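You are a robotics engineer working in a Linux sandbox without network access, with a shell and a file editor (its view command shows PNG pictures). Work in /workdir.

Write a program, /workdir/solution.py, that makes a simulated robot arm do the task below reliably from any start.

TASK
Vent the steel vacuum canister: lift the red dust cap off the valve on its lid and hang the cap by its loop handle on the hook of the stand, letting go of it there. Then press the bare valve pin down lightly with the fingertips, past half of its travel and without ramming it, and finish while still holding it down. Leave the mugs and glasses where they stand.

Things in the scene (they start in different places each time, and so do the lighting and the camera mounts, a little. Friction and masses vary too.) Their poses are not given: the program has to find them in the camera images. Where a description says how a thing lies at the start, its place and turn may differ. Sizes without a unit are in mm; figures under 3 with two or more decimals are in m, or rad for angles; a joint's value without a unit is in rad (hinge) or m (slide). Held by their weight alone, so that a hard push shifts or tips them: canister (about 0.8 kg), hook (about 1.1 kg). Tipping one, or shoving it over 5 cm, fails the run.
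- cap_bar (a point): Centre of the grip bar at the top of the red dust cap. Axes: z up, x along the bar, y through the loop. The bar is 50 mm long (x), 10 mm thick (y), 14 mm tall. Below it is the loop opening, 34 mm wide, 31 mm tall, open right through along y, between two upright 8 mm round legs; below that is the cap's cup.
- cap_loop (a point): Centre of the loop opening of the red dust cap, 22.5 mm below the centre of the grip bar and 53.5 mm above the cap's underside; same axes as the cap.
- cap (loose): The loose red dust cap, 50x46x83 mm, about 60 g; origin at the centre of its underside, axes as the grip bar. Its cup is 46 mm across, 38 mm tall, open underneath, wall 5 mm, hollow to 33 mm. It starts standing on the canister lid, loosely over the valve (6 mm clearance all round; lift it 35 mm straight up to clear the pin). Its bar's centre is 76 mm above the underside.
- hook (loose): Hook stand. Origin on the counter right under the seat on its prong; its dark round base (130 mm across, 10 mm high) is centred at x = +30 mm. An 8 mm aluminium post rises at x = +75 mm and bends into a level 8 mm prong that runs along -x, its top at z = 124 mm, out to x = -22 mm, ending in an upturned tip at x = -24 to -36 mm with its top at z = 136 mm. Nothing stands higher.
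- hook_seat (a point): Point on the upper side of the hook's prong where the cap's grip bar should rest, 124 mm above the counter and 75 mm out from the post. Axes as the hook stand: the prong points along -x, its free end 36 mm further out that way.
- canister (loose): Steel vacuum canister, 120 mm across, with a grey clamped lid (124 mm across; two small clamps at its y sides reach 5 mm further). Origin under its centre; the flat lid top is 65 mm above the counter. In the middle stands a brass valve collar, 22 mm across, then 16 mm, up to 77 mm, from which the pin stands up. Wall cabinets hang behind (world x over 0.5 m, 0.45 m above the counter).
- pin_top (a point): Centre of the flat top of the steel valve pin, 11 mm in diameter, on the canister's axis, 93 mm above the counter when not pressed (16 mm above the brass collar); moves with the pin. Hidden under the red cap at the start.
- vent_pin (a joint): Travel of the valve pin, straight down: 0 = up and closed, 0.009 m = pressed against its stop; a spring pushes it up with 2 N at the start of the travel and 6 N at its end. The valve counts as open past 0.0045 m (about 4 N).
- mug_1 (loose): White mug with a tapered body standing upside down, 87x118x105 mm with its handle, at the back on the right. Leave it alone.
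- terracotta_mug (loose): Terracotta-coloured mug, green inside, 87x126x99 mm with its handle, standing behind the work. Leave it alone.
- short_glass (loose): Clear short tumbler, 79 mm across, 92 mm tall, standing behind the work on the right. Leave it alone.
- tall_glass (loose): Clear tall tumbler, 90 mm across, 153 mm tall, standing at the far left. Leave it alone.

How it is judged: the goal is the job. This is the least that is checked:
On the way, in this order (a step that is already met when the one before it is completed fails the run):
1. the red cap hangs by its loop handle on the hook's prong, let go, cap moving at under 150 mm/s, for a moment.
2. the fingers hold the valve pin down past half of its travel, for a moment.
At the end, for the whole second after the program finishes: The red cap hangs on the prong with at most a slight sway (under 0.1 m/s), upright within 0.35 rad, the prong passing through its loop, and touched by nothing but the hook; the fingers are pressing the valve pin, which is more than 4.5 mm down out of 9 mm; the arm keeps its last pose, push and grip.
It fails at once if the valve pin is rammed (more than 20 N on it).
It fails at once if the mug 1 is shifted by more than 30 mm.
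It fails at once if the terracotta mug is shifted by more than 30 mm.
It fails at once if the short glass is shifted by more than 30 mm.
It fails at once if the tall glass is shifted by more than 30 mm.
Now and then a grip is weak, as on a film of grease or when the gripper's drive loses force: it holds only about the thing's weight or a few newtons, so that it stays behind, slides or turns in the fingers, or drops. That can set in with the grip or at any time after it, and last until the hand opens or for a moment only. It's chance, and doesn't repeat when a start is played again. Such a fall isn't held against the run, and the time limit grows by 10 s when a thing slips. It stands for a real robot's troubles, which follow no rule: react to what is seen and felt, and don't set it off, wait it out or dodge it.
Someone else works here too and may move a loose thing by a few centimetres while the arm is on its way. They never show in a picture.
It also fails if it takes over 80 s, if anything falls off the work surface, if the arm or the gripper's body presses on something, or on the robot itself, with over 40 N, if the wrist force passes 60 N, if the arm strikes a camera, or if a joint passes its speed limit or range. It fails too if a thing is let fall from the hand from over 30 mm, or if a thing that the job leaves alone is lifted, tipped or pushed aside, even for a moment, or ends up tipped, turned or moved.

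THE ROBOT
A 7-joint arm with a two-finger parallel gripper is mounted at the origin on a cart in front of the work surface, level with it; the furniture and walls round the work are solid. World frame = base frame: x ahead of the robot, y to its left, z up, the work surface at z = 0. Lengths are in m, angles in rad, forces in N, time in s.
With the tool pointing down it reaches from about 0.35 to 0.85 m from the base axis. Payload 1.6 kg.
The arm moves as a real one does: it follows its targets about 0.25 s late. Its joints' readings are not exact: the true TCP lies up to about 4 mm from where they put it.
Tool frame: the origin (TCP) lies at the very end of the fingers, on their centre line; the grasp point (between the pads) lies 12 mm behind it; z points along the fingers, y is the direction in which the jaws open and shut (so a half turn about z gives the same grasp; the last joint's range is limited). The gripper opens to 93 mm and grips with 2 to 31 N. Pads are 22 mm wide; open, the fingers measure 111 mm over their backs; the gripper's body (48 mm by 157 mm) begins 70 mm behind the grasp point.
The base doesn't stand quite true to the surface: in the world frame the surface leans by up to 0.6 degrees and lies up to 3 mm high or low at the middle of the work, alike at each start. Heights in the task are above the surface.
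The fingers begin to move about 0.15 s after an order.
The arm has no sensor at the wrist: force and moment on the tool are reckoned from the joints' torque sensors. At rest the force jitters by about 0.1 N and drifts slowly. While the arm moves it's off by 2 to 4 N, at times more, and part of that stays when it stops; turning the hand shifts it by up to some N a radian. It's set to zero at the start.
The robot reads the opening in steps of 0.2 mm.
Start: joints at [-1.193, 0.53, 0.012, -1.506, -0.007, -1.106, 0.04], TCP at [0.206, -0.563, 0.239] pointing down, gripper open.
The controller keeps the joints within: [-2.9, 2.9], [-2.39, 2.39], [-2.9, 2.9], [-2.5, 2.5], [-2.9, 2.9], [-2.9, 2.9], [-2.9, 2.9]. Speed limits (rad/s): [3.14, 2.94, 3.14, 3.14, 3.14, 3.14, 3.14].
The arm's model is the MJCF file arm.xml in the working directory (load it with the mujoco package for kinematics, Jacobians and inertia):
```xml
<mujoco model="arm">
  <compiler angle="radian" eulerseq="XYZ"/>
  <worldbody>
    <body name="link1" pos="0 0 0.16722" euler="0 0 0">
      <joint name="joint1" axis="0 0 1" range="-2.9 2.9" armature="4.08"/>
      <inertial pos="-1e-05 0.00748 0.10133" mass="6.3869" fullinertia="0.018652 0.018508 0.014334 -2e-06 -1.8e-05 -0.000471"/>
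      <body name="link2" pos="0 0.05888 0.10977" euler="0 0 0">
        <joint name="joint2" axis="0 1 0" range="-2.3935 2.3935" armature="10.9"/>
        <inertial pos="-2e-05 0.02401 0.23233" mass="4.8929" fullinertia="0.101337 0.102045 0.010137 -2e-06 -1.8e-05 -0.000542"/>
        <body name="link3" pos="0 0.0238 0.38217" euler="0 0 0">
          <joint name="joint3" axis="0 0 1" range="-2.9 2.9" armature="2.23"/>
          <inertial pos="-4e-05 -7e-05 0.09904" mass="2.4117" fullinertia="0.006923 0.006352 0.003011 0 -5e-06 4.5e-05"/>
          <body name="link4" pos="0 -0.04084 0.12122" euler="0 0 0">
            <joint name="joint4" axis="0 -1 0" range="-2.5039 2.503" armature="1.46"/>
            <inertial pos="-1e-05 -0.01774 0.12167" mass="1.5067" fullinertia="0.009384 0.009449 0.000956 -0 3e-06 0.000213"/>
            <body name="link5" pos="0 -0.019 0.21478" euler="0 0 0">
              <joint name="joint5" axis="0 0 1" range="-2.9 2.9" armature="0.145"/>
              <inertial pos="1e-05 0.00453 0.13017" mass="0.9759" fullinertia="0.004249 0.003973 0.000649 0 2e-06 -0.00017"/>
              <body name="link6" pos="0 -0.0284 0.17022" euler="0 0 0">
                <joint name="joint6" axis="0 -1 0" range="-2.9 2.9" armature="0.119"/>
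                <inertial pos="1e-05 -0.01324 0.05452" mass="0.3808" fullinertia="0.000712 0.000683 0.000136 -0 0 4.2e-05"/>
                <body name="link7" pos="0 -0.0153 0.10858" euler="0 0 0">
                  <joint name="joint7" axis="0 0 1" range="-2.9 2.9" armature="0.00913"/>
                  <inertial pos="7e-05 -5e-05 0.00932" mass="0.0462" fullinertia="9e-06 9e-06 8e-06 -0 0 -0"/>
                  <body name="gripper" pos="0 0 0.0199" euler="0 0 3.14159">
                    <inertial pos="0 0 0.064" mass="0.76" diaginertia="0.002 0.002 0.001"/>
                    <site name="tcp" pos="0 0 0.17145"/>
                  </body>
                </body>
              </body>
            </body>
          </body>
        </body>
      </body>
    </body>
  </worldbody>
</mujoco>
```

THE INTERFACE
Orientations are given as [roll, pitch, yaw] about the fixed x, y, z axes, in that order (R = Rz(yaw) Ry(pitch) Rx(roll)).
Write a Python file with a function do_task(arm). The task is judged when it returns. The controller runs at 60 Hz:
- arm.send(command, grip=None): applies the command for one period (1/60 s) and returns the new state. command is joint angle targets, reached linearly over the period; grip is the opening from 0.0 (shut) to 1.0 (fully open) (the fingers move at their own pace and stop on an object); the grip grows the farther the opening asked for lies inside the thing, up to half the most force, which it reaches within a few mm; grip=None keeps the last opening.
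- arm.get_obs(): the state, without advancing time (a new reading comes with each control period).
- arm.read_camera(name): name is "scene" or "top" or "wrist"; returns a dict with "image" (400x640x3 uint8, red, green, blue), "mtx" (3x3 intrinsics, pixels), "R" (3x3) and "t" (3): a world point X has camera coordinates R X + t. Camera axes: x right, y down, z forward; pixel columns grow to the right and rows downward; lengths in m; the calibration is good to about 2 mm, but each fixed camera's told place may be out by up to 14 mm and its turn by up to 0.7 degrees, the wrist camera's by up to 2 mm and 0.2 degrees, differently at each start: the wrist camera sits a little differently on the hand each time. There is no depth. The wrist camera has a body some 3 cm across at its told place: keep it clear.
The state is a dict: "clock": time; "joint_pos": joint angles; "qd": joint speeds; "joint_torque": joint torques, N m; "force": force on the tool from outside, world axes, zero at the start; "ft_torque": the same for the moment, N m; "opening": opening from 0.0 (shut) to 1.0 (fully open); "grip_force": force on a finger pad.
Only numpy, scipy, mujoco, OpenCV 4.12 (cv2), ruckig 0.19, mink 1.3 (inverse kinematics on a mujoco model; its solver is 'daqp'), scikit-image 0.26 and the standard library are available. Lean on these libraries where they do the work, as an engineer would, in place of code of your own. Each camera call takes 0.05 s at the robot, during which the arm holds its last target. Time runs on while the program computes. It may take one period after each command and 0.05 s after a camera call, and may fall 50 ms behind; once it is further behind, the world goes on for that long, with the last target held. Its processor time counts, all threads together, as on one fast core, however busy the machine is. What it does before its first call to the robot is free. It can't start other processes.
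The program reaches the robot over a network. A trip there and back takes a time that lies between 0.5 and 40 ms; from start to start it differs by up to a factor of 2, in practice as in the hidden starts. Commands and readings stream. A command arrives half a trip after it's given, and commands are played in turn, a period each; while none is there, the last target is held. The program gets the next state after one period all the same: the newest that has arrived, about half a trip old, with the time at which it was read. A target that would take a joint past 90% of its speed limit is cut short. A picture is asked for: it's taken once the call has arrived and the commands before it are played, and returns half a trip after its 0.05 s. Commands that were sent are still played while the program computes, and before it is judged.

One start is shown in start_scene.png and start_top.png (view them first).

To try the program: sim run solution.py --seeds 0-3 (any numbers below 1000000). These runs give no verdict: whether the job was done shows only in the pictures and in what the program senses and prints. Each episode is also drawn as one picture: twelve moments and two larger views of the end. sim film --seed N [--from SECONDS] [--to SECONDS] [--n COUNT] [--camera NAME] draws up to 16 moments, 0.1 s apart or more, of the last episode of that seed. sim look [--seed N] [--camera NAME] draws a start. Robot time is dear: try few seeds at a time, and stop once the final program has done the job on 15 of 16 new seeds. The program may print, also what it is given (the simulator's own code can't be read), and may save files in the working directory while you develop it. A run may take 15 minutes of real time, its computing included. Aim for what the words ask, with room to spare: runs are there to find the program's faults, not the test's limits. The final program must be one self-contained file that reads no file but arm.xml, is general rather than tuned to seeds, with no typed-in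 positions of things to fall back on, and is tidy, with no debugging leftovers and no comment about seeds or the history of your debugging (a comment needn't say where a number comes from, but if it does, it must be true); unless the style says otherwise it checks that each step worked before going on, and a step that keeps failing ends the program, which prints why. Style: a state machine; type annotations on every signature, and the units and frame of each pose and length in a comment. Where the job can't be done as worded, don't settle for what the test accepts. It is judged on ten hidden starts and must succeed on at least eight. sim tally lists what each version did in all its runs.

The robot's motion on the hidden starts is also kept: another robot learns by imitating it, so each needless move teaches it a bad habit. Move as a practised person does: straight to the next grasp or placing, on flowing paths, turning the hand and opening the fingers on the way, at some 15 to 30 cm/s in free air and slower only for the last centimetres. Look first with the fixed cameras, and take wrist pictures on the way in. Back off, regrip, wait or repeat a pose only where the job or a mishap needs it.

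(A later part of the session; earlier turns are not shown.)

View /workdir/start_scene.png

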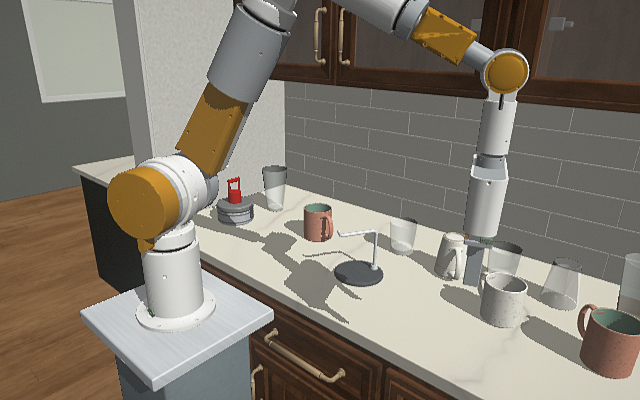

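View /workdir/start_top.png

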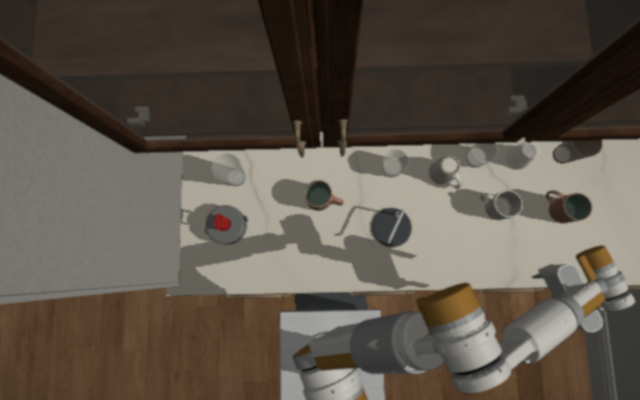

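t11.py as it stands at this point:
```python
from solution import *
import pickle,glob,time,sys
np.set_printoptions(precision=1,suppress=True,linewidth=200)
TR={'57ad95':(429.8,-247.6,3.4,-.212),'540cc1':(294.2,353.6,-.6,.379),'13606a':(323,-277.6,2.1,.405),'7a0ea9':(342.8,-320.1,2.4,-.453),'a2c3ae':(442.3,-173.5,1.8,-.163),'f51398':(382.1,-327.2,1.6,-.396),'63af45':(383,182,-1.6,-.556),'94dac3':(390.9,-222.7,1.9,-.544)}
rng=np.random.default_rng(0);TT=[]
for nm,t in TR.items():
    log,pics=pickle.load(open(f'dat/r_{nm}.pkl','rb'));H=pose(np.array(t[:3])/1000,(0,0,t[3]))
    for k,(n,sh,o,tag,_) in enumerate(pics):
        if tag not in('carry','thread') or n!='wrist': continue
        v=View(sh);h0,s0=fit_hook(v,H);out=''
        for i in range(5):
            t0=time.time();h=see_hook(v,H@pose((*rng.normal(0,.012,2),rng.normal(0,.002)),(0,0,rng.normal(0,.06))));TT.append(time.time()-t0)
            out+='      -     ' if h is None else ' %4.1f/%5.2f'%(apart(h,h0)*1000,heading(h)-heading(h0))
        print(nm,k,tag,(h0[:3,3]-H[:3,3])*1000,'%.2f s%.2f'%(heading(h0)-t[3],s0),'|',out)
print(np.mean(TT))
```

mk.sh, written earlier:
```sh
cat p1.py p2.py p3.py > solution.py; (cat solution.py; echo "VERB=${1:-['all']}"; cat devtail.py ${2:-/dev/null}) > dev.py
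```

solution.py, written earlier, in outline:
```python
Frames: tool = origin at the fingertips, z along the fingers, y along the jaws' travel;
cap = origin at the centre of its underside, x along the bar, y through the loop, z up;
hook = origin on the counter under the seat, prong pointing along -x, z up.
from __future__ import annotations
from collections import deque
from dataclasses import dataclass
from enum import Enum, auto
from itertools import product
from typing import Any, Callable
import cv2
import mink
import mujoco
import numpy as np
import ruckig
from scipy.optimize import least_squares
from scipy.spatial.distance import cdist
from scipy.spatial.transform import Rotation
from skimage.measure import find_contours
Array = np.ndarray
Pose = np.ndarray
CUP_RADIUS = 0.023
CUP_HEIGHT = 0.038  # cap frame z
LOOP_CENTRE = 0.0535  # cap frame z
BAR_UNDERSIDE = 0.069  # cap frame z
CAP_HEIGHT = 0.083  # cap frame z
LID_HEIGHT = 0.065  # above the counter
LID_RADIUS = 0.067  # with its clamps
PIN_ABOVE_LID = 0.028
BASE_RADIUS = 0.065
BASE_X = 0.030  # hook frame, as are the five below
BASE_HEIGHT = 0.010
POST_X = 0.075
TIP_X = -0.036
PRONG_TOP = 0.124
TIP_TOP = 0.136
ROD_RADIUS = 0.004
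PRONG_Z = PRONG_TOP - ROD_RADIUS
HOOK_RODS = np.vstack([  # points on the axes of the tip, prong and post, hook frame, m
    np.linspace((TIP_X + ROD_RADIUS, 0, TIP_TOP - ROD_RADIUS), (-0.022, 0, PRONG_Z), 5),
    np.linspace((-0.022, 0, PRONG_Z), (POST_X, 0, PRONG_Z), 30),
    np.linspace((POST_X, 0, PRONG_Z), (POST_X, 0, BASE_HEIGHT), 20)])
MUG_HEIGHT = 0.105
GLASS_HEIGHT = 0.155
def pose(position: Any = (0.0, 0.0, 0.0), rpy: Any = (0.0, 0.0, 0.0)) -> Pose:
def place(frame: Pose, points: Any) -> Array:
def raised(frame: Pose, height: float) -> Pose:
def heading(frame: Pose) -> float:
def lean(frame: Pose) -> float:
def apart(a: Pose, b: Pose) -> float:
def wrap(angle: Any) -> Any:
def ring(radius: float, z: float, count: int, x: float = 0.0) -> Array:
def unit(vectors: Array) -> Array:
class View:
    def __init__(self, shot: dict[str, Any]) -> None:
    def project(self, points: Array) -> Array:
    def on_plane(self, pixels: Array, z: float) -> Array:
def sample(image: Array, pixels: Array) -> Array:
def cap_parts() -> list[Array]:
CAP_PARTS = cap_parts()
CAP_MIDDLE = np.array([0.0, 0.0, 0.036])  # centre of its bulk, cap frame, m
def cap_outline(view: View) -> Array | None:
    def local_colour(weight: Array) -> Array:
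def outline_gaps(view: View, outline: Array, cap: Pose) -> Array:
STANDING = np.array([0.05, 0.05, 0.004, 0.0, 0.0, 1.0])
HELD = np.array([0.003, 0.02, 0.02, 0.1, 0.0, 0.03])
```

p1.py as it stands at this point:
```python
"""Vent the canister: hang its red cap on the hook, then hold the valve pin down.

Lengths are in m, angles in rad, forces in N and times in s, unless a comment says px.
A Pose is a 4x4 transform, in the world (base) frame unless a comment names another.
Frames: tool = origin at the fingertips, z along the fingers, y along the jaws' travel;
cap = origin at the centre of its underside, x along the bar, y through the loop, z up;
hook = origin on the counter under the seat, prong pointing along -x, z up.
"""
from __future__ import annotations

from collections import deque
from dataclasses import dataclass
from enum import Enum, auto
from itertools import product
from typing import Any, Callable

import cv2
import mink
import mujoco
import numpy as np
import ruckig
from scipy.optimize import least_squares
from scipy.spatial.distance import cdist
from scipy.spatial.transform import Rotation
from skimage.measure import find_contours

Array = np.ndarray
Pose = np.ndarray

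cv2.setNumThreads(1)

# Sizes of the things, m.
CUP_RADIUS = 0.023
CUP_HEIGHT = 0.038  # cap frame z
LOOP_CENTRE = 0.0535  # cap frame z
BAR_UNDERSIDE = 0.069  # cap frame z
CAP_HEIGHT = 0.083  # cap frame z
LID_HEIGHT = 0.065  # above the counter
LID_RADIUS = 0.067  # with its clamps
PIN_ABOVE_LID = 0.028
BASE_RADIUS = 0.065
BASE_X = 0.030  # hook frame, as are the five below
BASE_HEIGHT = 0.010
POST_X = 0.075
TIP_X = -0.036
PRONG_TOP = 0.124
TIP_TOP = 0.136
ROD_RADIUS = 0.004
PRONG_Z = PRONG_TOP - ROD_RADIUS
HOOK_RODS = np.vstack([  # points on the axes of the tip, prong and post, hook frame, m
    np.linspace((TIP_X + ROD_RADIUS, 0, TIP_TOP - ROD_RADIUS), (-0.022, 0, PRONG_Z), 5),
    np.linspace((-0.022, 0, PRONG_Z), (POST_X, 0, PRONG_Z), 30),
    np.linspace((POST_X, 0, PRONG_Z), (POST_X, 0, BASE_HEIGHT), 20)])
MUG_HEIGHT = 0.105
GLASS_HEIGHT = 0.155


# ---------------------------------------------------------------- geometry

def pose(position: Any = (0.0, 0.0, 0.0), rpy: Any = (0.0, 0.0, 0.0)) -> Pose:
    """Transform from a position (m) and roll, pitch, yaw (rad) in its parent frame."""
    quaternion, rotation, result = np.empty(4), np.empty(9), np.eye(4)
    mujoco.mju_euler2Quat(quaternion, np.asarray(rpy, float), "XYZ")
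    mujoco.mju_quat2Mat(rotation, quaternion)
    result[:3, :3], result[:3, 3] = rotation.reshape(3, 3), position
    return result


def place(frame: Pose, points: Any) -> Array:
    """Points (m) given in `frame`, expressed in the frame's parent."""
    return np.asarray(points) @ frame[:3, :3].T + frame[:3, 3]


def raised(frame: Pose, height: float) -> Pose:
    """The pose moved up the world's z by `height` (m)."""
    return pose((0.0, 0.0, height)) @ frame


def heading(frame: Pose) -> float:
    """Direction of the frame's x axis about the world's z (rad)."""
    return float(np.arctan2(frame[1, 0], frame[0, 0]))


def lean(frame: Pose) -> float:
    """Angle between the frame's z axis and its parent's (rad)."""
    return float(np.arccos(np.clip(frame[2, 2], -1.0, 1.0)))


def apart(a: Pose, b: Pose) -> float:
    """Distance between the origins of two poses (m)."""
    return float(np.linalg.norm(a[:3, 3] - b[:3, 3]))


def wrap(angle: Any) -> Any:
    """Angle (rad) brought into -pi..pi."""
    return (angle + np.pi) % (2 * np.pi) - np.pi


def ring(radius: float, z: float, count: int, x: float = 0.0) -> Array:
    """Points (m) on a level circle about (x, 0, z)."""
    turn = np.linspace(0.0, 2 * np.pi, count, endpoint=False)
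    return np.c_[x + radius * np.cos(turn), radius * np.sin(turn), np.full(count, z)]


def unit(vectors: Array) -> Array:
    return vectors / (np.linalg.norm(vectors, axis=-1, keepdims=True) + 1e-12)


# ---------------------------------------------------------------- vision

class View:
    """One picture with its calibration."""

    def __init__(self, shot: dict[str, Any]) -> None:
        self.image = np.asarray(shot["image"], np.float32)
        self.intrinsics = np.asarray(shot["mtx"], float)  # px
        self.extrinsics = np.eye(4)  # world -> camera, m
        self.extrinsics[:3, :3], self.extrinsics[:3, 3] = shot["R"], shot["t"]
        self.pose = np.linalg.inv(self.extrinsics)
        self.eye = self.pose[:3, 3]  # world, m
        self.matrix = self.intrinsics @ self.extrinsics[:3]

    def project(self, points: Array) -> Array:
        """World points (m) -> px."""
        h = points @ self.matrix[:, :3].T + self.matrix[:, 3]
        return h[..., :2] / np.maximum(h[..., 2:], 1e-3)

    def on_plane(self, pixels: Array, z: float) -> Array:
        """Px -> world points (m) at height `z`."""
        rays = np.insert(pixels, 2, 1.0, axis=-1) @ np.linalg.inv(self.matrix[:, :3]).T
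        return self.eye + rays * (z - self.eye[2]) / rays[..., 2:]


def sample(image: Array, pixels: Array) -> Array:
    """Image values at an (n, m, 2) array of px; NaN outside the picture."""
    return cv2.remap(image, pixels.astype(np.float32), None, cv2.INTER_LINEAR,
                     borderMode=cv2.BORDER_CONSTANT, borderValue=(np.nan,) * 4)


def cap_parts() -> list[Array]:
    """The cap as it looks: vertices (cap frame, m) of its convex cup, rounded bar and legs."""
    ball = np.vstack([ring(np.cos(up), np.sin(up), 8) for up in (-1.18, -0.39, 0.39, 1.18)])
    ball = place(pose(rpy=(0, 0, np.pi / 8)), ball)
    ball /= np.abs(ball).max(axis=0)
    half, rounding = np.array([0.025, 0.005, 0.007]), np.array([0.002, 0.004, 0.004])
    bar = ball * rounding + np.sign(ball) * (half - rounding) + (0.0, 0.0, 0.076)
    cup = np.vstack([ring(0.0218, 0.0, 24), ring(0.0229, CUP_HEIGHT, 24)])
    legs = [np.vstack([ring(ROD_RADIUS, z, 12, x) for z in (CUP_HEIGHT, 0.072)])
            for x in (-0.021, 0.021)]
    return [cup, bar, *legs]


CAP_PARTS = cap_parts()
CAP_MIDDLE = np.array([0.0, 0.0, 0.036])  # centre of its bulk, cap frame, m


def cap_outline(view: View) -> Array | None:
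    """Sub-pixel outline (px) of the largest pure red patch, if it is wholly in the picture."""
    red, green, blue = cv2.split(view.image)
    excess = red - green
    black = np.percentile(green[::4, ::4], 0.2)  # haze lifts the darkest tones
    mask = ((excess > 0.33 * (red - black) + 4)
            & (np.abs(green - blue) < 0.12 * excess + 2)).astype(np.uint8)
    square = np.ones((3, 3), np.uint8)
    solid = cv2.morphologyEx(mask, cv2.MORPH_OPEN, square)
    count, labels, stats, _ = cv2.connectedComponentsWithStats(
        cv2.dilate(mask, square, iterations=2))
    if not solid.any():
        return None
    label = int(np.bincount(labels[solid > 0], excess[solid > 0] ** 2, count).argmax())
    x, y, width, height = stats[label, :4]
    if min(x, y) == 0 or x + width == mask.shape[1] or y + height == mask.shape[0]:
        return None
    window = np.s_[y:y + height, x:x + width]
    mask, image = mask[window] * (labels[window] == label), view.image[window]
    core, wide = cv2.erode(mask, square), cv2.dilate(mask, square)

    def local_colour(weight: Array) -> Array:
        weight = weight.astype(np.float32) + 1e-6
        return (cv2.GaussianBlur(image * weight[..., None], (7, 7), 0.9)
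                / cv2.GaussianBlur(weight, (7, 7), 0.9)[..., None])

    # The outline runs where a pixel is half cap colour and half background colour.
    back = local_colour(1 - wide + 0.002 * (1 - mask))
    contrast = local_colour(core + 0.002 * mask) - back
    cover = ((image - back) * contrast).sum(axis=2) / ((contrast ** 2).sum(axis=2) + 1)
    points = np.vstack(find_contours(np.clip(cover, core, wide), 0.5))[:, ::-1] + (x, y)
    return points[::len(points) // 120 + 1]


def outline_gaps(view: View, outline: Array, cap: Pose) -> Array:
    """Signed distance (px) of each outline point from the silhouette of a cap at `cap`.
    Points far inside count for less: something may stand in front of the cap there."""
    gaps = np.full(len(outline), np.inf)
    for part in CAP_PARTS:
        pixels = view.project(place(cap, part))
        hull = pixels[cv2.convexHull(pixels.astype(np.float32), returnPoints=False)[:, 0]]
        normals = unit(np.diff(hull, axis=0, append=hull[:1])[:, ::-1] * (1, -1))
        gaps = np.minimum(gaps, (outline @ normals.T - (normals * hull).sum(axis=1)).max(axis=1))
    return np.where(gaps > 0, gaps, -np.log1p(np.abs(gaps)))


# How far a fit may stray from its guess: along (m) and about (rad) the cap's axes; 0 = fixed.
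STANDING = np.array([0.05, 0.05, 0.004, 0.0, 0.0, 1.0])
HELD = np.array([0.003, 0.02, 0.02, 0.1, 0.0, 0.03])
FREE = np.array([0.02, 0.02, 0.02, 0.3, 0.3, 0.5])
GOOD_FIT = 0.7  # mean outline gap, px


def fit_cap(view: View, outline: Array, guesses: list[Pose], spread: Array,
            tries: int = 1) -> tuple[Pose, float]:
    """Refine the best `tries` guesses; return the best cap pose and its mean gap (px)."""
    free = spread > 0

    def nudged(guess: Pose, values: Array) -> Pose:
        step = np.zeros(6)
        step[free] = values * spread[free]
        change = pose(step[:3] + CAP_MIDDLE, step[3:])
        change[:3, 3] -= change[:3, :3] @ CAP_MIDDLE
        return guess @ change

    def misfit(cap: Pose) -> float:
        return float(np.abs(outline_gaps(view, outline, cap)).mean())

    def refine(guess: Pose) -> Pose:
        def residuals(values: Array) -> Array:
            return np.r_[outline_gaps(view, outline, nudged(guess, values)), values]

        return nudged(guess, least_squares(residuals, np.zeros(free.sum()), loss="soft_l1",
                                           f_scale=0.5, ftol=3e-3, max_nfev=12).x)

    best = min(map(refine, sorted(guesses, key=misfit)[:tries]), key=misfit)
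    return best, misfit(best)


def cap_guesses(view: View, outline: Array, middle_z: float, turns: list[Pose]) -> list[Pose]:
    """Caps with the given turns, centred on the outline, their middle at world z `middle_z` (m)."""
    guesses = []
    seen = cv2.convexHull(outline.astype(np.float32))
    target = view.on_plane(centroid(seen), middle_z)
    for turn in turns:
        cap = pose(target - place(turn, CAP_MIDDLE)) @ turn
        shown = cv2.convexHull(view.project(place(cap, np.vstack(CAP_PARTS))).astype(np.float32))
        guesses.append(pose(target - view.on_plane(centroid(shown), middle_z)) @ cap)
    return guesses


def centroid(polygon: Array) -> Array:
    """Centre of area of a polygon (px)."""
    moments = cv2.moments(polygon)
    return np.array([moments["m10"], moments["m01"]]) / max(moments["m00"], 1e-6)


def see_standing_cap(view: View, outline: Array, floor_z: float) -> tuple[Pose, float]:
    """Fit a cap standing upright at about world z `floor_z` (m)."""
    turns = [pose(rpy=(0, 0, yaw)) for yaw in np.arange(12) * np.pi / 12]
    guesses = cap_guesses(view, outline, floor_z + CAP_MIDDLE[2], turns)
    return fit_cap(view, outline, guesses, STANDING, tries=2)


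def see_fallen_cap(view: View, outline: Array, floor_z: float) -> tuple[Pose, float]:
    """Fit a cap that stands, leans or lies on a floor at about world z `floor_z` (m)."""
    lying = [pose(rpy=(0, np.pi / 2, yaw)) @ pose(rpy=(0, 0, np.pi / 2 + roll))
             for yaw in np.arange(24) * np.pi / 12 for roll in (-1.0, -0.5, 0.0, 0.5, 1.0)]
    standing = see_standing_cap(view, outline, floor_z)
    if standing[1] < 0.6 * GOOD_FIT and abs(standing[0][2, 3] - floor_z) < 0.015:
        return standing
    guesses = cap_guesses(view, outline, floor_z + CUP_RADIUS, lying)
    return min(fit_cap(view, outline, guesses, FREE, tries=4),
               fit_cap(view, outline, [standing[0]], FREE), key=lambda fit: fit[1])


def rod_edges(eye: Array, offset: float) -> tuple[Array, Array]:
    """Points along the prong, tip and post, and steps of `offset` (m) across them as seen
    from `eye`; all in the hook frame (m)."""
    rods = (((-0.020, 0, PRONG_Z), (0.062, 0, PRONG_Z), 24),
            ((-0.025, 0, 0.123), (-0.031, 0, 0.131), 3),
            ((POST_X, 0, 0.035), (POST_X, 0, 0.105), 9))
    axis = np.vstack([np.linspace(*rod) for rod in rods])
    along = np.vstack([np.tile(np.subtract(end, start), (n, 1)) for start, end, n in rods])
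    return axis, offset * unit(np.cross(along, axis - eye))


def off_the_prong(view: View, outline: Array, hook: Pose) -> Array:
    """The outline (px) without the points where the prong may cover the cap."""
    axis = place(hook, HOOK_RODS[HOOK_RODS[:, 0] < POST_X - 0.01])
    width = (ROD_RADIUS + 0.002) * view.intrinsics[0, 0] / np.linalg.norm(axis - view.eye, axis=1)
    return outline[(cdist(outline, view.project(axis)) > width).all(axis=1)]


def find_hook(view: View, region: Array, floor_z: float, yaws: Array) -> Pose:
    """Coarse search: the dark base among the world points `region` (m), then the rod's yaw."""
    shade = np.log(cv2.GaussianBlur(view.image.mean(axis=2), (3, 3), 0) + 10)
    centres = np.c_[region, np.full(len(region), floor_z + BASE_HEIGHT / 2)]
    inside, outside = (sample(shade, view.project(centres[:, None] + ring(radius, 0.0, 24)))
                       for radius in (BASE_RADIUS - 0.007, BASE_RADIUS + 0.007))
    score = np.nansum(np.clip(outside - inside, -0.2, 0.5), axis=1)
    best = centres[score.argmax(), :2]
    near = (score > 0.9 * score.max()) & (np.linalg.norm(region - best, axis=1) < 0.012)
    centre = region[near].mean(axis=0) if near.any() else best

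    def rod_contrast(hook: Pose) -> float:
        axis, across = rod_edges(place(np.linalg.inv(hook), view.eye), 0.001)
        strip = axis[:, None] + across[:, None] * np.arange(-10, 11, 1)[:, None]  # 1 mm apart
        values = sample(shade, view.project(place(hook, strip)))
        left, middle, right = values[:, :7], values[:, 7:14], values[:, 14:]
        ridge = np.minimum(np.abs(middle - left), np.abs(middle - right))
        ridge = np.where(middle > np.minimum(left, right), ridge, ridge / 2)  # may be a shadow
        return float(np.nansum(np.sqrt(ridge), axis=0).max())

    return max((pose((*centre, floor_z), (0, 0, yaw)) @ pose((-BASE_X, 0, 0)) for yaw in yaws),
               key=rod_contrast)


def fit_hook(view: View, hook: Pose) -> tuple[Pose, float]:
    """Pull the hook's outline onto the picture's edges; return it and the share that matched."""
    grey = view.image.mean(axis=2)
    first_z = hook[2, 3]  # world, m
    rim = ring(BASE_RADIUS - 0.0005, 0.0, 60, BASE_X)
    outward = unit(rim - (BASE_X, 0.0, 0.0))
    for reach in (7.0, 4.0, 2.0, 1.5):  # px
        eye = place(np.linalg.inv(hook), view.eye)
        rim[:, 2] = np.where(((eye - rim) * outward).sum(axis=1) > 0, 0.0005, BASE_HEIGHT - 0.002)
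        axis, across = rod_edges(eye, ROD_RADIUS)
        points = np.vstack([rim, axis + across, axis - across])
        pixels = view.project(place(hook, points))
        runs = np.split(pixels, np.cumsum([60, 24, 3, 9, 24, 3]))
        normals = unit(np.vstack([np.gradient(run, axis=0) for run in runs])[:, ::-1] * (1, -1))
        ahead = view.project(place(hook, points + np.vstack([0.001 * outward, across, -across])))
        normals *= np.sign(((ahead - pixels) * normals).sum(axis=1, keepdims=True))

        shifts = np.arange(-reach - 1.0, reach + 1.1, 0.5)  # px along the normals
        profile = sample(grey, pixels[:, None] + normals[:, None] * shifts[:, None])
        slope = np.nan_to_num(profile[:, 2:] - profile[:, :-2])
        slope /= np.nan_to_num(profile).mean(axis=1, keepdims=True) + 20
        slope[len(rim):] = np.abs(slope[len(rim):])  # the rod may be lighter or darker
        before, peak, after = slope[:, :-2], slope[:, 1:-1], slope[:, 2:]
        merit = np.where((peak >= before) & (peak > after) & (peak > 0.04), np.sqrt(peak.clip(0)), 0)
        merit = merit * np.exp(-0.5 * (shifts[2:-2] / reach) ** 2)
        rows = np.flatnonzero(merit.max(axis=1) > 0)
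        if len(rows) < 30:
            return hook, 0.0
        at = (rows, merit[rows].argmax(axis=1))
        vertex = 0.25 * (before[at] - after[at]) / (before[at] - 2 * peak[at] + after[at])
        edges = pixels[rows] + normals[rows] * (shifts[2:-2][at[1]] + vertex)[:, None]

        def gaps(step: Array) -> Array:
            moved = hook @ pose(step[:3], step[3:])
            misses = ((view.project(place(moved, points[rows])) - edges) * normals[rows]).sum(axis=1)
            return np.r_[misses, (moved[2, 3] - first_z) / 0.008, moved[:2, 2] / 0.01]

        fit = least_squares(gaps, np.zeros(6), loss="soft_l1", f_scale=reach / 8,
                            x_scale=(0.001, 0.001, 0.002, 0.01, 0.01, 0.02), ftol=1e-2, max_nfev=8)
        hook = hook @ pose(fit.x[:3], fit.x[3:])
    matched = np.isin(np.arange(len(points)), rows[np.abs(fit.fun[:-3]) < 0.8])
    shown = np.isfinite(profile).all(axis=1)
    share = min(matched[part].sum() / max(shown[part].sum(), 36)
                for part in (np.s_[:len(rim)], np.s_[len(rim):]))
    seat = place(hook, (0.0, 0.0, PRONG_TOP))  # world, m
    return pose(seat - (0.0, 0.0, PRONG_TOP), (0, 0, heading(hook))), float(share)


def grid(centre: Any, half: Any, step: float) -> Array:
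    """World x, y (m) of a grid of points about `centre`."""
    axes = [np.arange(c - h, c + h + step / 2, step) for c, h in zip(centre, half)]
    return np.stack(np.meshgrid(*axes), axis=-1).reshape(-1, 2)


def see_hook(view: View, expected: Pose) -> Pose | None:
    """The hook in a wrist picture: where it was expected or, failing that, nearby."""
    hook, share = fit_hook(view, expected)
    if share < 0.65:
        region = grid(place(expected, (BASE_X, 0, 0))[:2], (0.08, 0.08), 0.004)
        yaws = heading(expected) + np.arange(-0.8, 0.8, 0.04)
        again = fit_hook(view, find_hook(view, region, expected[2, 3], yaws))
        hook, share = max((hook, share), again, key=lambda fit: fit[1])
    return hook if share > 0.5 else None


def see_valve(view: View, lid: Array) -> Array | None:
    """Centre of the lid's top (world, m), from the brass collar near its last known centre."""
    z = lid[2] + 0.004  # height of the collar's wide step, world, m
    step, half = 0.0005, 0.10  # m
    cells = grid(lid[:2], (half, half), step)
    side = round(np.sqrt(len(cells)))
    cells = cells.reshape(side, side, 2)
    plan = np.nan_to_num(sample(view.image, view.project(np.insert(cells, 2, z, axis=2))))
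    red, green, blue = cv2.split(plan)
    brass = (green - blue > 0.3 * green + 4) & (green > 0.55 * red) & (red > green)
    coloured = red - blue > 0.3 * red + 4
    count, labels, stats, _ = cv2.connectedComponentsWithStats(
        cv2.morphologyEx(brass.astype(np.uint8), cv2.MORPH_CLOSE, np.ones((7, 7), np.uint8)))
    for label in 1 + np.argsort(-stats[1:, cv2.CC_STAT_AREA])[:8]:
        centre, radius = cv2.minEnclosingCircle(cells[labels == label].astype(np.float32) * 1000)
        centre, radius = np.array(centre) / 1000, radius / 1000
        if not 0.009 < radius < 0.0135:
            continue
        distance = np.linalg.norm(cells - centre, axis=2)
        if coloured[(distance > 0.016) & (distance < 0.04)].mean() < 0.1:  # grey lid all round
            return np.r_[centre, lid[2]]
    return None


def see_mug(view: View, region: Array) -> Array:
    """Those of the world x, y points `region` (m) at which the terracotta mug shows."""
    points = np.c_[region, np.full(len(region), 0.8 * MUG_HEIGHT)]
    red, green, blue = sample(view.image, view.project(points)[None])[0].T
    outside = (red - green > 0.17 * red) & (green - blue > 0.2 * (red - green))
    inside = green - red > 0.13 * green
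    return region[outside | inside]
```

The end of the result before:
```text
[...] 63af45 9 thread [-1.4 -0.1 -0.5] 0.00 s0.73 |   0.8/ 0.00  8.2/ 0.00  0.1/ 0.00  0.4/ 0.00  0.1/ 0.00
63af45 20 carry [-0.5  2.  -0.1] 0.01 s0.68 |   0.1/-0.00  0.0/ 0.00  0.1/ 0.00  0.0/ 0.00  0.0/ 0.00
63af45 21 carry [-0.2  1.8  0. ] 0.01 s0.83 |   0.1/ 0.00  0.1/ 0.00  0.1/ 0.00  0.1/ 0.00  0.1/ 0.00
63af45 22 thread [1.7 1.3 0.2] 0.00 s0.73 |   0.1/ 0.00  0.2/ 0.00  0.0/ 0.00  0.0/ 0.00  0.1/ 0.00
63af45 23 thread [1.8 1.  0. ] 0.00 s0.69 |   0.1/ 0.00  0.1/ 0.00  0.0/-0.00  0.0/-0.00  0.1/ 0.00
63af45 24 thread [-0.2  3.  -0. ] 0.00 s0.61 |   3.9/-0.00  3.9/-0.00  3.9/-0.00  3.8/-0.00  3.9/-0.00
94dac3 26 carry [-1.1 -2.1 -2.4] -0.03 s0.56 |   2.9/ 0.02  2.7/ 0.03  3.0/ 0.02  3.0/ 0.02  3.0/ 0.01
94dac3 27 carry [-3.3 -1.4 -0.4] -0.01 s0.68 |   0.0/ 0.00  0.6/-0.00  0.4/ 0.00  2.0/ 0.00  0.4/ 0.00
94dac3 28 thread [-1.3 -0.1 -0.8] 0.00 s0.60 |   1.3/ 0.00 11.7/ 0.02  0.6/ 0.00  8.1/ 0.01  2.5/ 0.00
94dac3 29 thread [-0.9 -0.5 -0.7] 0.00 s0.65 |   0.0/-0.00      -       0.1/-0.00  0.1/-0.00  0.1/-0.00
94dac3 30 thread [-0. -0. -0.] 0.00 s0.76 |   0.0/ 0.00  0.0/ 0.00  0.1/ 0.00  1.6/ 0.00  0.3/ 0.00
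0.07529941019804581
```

```bash
cd /workdir; cat > t12.py <<'E'
from solution import *
import pickle
exec([l for l in open('t11.py') if l.startswith('TR=')][0])
np.set_printoptions(precision=1,suppress=True,linewidth=200)
rng=np.random.default_rng(0);ims=[]
for nm,k in(('540cc1',9),('57ad95',8),('94dac3',28),('7a0ea9',9),('7a0ea9',12),('63af45',24)):
    t=TR[nm];log,pics=pickle.load(open(f'dat/r_{nm}.pkl','rb'));H=pose(np.array(t[:3])/1000,(0,0,t[3]));sh=pics[k][1];v=View(sh)
    hs=[see_hook(v,H@pose((*rng.normal(0,.012,2),0),(0,0,rng.normal(0,.06)))) for _ in range(8)]
    h=max([x for x in hs if x is not None],key=lambda x:apart(x,H));print(nm,(np.linalg.inv(H)@h)[:3,3]*1000,fit_hook(v,h)[1],fit_hook(v,H)[1])
    c0=find_hook(v,grid(place(H,(BASE_X,0,0))[:2],(.08,.08),.004),t[2]/1000,t[3]+np.arange(-.8,.8,.04));print('  coarse',(np.linalg.inv(H)@c0)[:3,3]*1000,heading(c0)-t[3])
    im=cv2.resize(sh['image'][...,::-1],None,fx=3,fy=3,interpolation=cv2.INTER_CUBIC);im=(255*(im/255)**.7).astype(np.uint8)
    for hh,col in((h,(0,0,255)),(H,(0,255,0))):
      a,c=rod_edges(place(np.linalg.inv(hh),v.eye),.004)
      for q in v.project(place(hh,np.vstack([a+c,a-c,ring(.065,.004,60,.03)]))): cv2.circle(im,tuple(((q+.5)*3).astype(int)),1,col,-1)
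    c=np.maximum(0,(v.project(place(h,(.02,0,.06)))*3).astype(int)-320);ims.append(im[c[1]:c[1]+640,c[0]:c[0]+640])
cv2.imwrite('a.png',np.vstack([np.hstack(ims[:3]),np.hstack(ims[3:])]))
E
OMP_NUM_THREADS=1 python t12.py
```

View /workdir/a.png

```text
540cc1 [-15.5  -0.8  -4.8] 0.11666666666666667 0.7647058823529411
  coarse [-5.2 -1.   0. ] -0.039999999999999425
57ad95 [-1.1 -0.6 -0.2] 0.7878787878787878 0.7878787878787878
  coarse [-1.8  1.1  0. ] 0.0400000000000007
94dac3 [-12.8  -1.3  -4.5] 0.6417910447761194 0.5970149253731343
  coarse [-1.7 -1.   0. ] 7.771561172376096e-16
7a0ea9 [-0.4 -1.2 -0.6] 0.4897959183673469 0.5306122448979592
  coarse [-6.  -2.9  0. ] 6.106226635438361e-16
7a0ea9 [-1.3  0.  -1.8] 0.6190476190476191 0.5873015873015873
  coarse [-3.6 -2.   0. ] -0.039999999999999314
63af45 [2.1 2.4 0.3] 0.75 0.6111111111111112
  coarse [2.7 0.5 0. ] 0.0400000000000007
```

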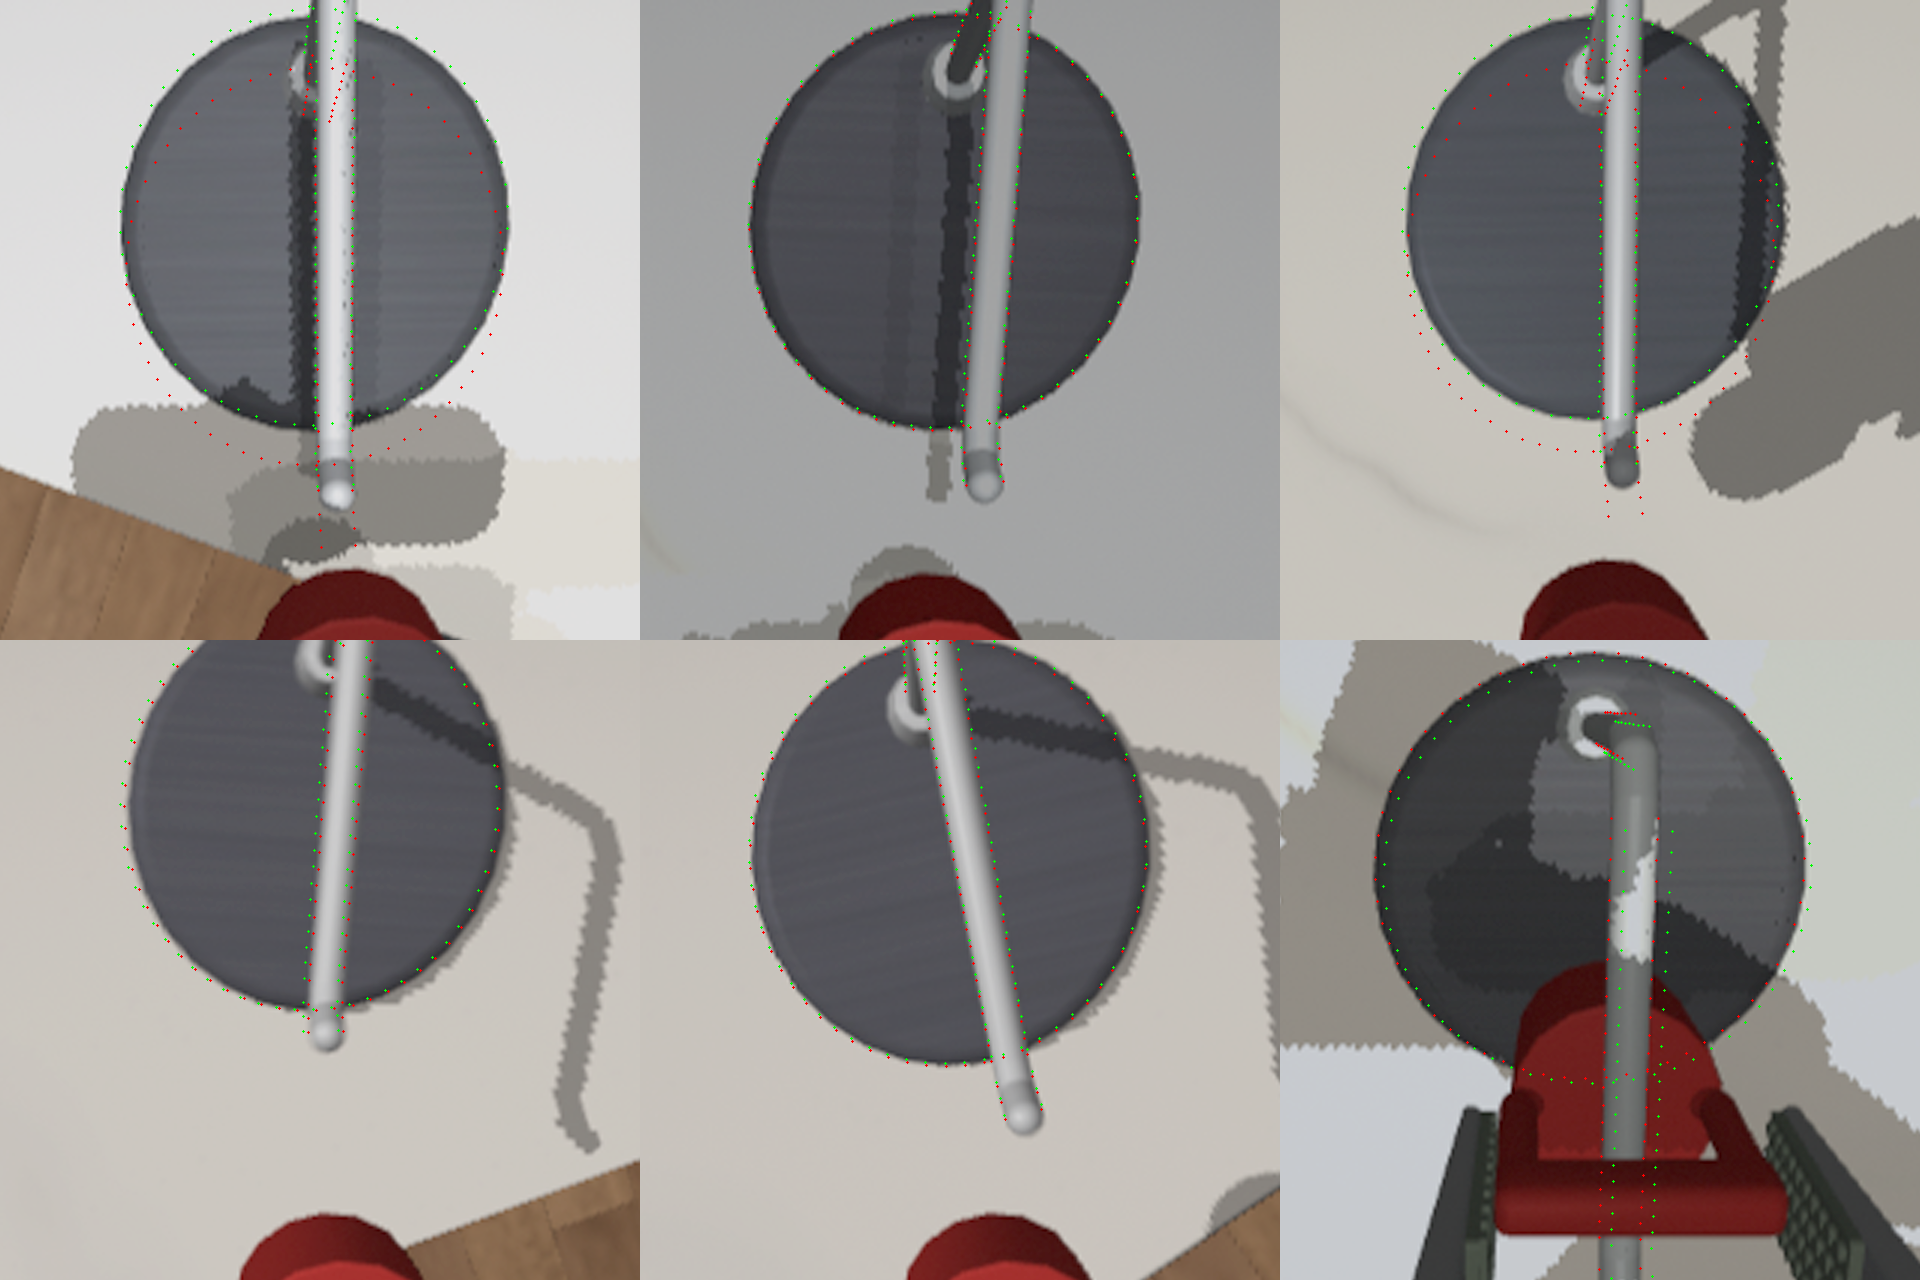

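```bash
cd /workdir; python - <<'E'
def rep(s,a,b):
    assert s.count(a)==1,(s.count(a),a);return s.replace(a,b)
s=open('p1.py').read()
a=s.index("def fit_hook");b=s.index("def grid(")
s=s[:a]+'''def hook_outline(view: View, hook: Pose) -> tuple[Array, Array, int]:
    """Points (hook frame, m) on the hook's silhouette, the outward normal of each in the picture,
    and how many of them, from the first, belong to the base."""
    eye = place(np.linalg.inv(hook), view.eye)
    rim = ring(BASE_RADIUS - 0.0005, 0.0, 60, BASE_X)
    outward = unit(rim - (BASE_X, 0.0, 0.0))
    facing = ((eye - rim) * outward).sum(axis=1) > 0
    rim[:, 2] = np.where(facing, 0.0005, BASE_HEIGHT - 0.002)
    axis, along = rod_samples()
    pixels = view.project(place(hook, axis))
    post = along[:, 0] == 0
    shown = ~post | (cdist(pixels, pixels[~post]).min(axis=1) > 18)  # the prong may hide the post
    axis, along = axis[shown], along[shown]
    across = (ROD_RADIUS - 0.0002) * unit(np.cross(along, axis - eye))

    points = np.vstack([rim, axis + across, axis - across])
    tangents = np.vstack([np.cross((0, 0, 1), outward), along, along])
    pixels, ahead, aside = (view.project(place(hook, points + step)) for step in (
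        0.0, 0.001 * tangents, np.vstack([0.001 * outward, across, -across])))
    normals = unit((ahead - pixels)[:, ::-1] * (1, -1))
    normals *= np.sign(((aside - pixels) * normals).sum(axis=1, keepdims=True))
    return points, normals, len(rim)


def fit_hook(view: View, hook: Pose) -> tuple[Pose, float]:
    """Pull the hook's outline onto the picture's edges; return it and the share that matched."""
    grey = view.image.mean(axis=2)
    first_z = hook[2, 3]  # world, m
    for reach in (8.0, 4.0, 2.5, 2.0):  # px
        points, normals, rim = hook_outline(view, hook)
        pixels = view.project(place(hook, points))
        shifts = np.arange(-reach - 1.0, reach + 1.1, 0.5)  # px along the normals
        profile = sample(grey, pixels[:, None] + normals[:, None] * shifts[:, None])
        slope = np.nan_to_num(profile[:, 2:] - profile[:, :-2])
        slope /= np.nan_to_num(profile).mean(axis=1, keepdims=True) + 20
        slope[rim:] = np.abs(slope[rim:])  # the base is dark, but the rod may be light or dark
        before, peak, after = slope[:, :-2], slope[:, 1:-1], slope[:, 2:]
        merit = np.sqrt(np.abs(peak)) * ((peak >= before) & (peak > after) & (peak > 0.03))
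        merit = merit * np.exp(-0.5 * (shifts[2:-2] / reach) ** 2)
        rows = np.flatnonzero(merit.max(axis=1) > 0)
        if len(rows) < 30:
            return hook, 0.0
        at = (rows, merit[rows].argmax(axis=1))
        vertex = 0.25 * (before[at] - after[at]) / (before[at] - 2 * peak[at] + after[at])
        edges = pixels[rows] + normals[rows] * (shifts[2:-2][at[1]] + vertex)[:, None]

        def gaps(moved: Pose) -> Array:
            return ((view.project(place(moved, points[rows])) - edges) * normals[rows]).sum(axis=1)

        def residuals(step: Array) -> Array:
            moved = hook @ pose(step[:3], step[3:])
            robust = np.arcsinh(gaps(moved) * 4 / reach) * reach / 4
            return np.r_[robust, (moved[2, 3] - first_z) / 0.005, moved[:2, 2] / 0.002]

        step = least_squares(residuals, np.zeros(6), ftol=1e-2, max_nfev=6,
                             x_scale=(0.001, 0.001, 0.002, 0.01, 0.01, 0.02)).x
        hook = hook @ pose(step[:3], step[3:])
    matched = np.isin(np.arange(len(points)), rows[np.abs(gaps(hook)) < 1.2])
    shown = np.isfinite(profile).all(axis=1)
    share = min(matched[part].sum() / max(shown[part].sum(), 36)
                for part in (np.s_[:rim], np.s_[rim:]))
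    seat = place(hook, (0.0, 0.0, PRONG_TOP))  # world, m
    return pose(seat - (0.0, 0.0, PRONG_TOP), (0, 0, heading(hook))), float(share)


'''+s[b:]
a=s.index("def rod_edges");b=s.index("def off_the_prong")
s=s[:a]+'''@cache
def rod_samples() -> tuple[Array, Array]:
    """Points (hook frame, m) on the straight parts of the prong, tip and post, and the rod's
    direction at each."""
    rods = (((-0.020, 0, PRONG_Z), (0.062, 0, PRONG_Z), 24),
            ((-0.025, 0, 0.123), (-0.031, 0, 0.131), 3),
            ((POST_X, 0, 0.035), (POST_X, 0, 0.105), 9))
    along = [np.tile(unit(np.subtract(end, start)), (count, 1)) for start, end, count in rods]
    return np.vstack([np.linspace(*rod) for rod in rods]), np.vstack(along)


'''+s[b:]
s=rep(s,'''        axis, across = rod_edges(place(np.linalg.inv(hook), view.eye), 0.001)
''','''        axis, along = rod_samples()
        across = 0.001 * unit(np.cross(along, axis - place(np.linalg.inv(hook), view.eye)))
''')
s=rep(s,"score = np.nansum(np.clip(outside - inside, -0.2, 0.5), axis=1)","score = np.nan_to_num(np.clip(outside - inside, -0.2, 0.5), nan=0.25).sum(axis=1)")
s=rep(s,"from itertools","from functools import cache\nfrom itertools")
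s=rep(s,"if share < 0.65:","if share < 0.75:");s=rep(s,"share > 0.5 else","share > 0.55 else")
open('p1.py','w').write(s)
E
sh mk.sh;OMP_NUM_THREADS=1 python t11.py
```

```text
57ad95 7 carry [-1.9 -0.4 -0.4] 0.01 s0.93 |   0.1/ 0.00  0.1/ 0.00  0.0/-0.00  0.1/ 0.00  0.0/ 0.00
57ad95 8 thread [-1.  -0.3 -0.1] 0.00 s0.92 |   0.0/-0.00  0.0/-0.00  0.0/-0.00  0.0/ 0.00  0.0/-0.00
57ad95 9 thread [-0.8 -0.6 -0.2] 0.00 s0.98 |   0.0/-0.00  0.0/-0.00  0.0/-0.00  0.0/-0.00  0.0/-0.00
57ad95 10 thread [-0.4  0.   0.3] 0.00 s0.85 |   0.1/-0.00  0.0/ 0.00  0.1/ 0.00  0.0/ 0.00  0.0/ 0.00
540cc1 7 carry [-0.5  0.5  0.7] -0.01 s0.94 |   0.1/-0.00  0.1/-0.00  0.0/-0.00  0.1/-0.00  0.2/-0.00
540cc1 8 carry [-1.1 -0.3  2.4] -0.01 s0.83 |   2.2/-0.01  2.2/-0.01  2.2/-0.01  0.1/-0.00  0.8/-0.01
540cc1 9 thread [-1.9 -1.3 -1. ] 0.01 s0.95 |   0.0/-0.00  0.1/ 0.00  0.1/-0.00  0.0/ 0.00  0.1/ 0.00
540cc1 10 thread [-1.5 -1.5 -1. ] 0.01 s0.98 |   0.0/-0.00  0.0/-0.00  0.0/ 0.00  0.0/-0.00  0.0/-0.00
540cc1 11 thread [-1.1 -0.5  0.2] 0.00 s0.82 |   0.1/-0.00  0.0/-0.00  0.1/-0.00  0.1/-0.00  0.1/ 0.00
13606a 13 carry [-1.5  0.2 -0.2] 0.01 s0.92 |   0.0/-0.00  0.1/-0.00  0.1/-0.00  0.0/-0.00  0.0/-0.00
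13606a 14 carry [-0.6 -0.2  1.6] -0.00 s0.93 |   0.2/ 0.00  0.1/ 0.00  0.1/-0.00  0.0/ 0.00  0.1/-0.00
13606a 15 thread [-0.3 -0.5  0.1] -0.00 s0.93 |   0.1/-0.00  0.0/-0.00  0.0/-0.00  0.1/-0.00  0.1/-0.00
13606a 16 thread [-0.3 -1.  -0.1] -0.00 s0.96 |   0.0/-0.00  0.0/-0.00  0.0/-0.00  0.0/-0.00  0.0/ 0.00
13606a 17 thread [-0.3 -0.1  0.3] 0.00 s0.83 |   0.0/ 0.00  0.0/-0.00  0.1/ 0.00  0.0/ 0.00  0.1/ 0.00
7a0ea9 7 carry [-2.5 -6.2 -4.5] 0.01 s0.78 |   4.3/-0.01  8.5/ 0.12  4.6/-0.02  7.0/ 0.08  5.0/-0.01
7a0ea9 8 carry [-2.3 -6.  -7. ] 0.00 s0.69 |   2.2/ 0.00  1.4/-0.00  1.5/-0.00  1.5/ 0.00  3.0/ 0.00
7a0ea9 9 carry [-0.7 -1.  -1.3] -0.01 s0.72 |   0.1/ 0.00  0.2/-0.00  0.2/ 0.00  0.2/-0.00  0.3/-0.00
7a0ea9 11 carry [-0.6 -0.2 -0. ] -0.01 s0.62 |   0.2/-0.00  0.1/-0.00  0.1/-0.00  0.2/-0.00  0.1/-0.00
7a0ea9 12 thread [-0.8  0.5 -1.9] 0.00 s0.68 |   0.1/ 0.00  0.0/-0.00  0.0/-0.00  0.1/-0.00  0.0/-0.00
7a0ea9 13 thread [-0.6 -0.6 -0.6] 0.00 s0.72 |   0.0/-0.00  0.1/-0.00  0.0/-0.00  0.0/-0.00  0.0/-0.00
7a0ea9 14 thread [-0.2  0.1 -0.4] 0.00 s0.65 |   0.1/-0.00  0.1/ 0.00  0.2/ 0.00  0.0/-0.00  0.1/ 0.00
a2c3ae 7 carry [-0.3 -0.8 -1. ] -0.00 s0.00 |       -           -           -           -           -     
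a2c3ae 8 carry [-3.7 -7.5 -5.2] 0.06 s0.00 |       -           -           -           -           -     
a2c3ae 9 carry [-0.2 -0.6 -1.9] -0.01 s0.12 |  16.6/ 0.01 16.6/ 0.01 16.6/ 0.01 16.6/ 0.01 16.6/ 0.01
a2c3ae 10 thread [-0.9 -0.4 -0.6] 0.00 s1.00 |   0.0/-0.00  0.0/-0.00  0.1/ 0.00  0.1/-0.00  0.1/-0.00
a2c3ae 11 thread [-0.9 -0.7 -1.1] 0.00 s1.00 |   0.1/ 0.00  0.0/-0.00  0.0/ 0.00  0.1/-0.00  0.1/ 0.00
a2c3ae 12 thread [-0.7 -0.9 -0.4] 0.00 s1.00 |   0.0/-0.00  0.1/-0.00  0.0/-0.00  0.0/ 0.00  0.0/-0.00
a2c3ae 13 thread [-0.5  0.   0.2] 0.00 s0.82 |   0.1/-0.00  0.0/ 0.00  0.1/ 0.00  0.0/ 0.00  0.1/-0.00
f51398 17 carry [-1.6 -1.1 -1.2] 0.01 s0.75 |   0.0/-0.00  0.1/-0.00  0.0/-0.00  0.1/-0.00  0.0/-0.00
f51398 18 carry [-1.8 -1.3 -0.7] 0.03 s0.96 |   0.1/-0.00  0.2/-0.00  0.1/ 0.00  0.1/-0.00  0.1/ 0.00
f51398 19 thread [-0.5 -0.1 -0.3] 0.00 s1.00 |   0.0/ 0.00  0.0/ 0.00  0.0/-0.00  0.0/ 0.00  0.1/ 0.00
f51398 20 thread [-0.5 -0.6 -0.5] 0.00 s0.98 |   0.0/-0.00  0.0/ 0.00  0.0/-0.00  0.0/-0.00  0.0/-0.00
f51398 21 thread [-0.1 -0.   0.1] 0.00 s0.83 |   0.0/ 0.00  0.0/-0.00  0.0/-0.00  0.0/-0.00  0.0/-0.00
63af45 7 carry [ 0.6 -0.7  1.8] -0.00 s0.88 |   1.5/ 0.01  0.3/ 0.00  0.4/ 0.00  0.4/ 0.00  1.3/ 0.01
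63af45 8 carry [-0.3 -0.2  0.3] 0.00 s0.95 |   0.1/-0.00  0.2/-0.00  0.1/-0.00  0.2/-0.00  0.0/ 0.00
63af45 9 thread [-1.3 -0.5 -0.5] 0.00 s0.95 |   0.1/ 0.00  0.0/ 0.00  0.0/-0.00  0.0/-0.00  0.0/-0.00
63af45 20 carry [-0.3  2.5  0.3] 0.01 s0.83 |   0.2/ 0.00  0.0/-0.00  0.2/ 0.00  0.1/ 0.00  0.1/ 0.00
63af45 21 carry [0.1 2.3 1.4] 0.01 s0.83 |   0.0/ 0.00  0.1/ 0.00  0.1/-0.00  0.4/-0.00  0.0/-0.00
63af45 22 thread [1.6 1.3 0.2] 0.00 s0.97 |   0.0/-0.00  0.0/-0.00  0.1/ 0.00  0.0/-0.00  0.0/-0.00
63af45 23 thread [2.  0.8 0.2] 0.00 s1.00 |   0.0/-0.00  0.0/-0.00  0.0/-0.00  0.0/-0.00  0.0/-0.00
63af45 24 thread [3.1 0.9 0.5] 0.00 s0.82 |   0.0/-0.00  0.0/ 0.00  0.0/-0.00  0.0/-0.00  0.1/ 0.00
94dac3 26 carry [-2.9 -1.6 -2.5] -0.04 s0.67 |   1.5/ 0.03  1.6/ 0.04  1.7/ 0.05  0.2/-0.01  0.2/-0.01
94dac3 27 carry [-2.7 -1.3  0. ] -0.01 s0.88 |   0.1/ 0.00  0.2/-0.00  0.0/ 0.00  0.0/ 0.00  0.1/ 0.00
94dac3 28 thread [-0.9 -0.3 -0.9] 0.00 s0.87 |   0.0/-0.00  0.0/-0.00  0.4/-0.01  0.0/-0.00  0.0/-0.00
94dac3 29 thread [-0.8 -0.6 -0.9] 0.00 s0.92 |   0.0/-0.00  0.0/ 0.00  0.1/-0.00  0.1/ 0.00  0.0/ 0.00
94dac3 30 thread [-0.4  0.1  0.1] 0.00 s0.78 |   0.0/-0.00  0.0/-0.00  0.0/ 0.00  0.0/-0.00  0.0/-0.00
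0.06035225080407184
```

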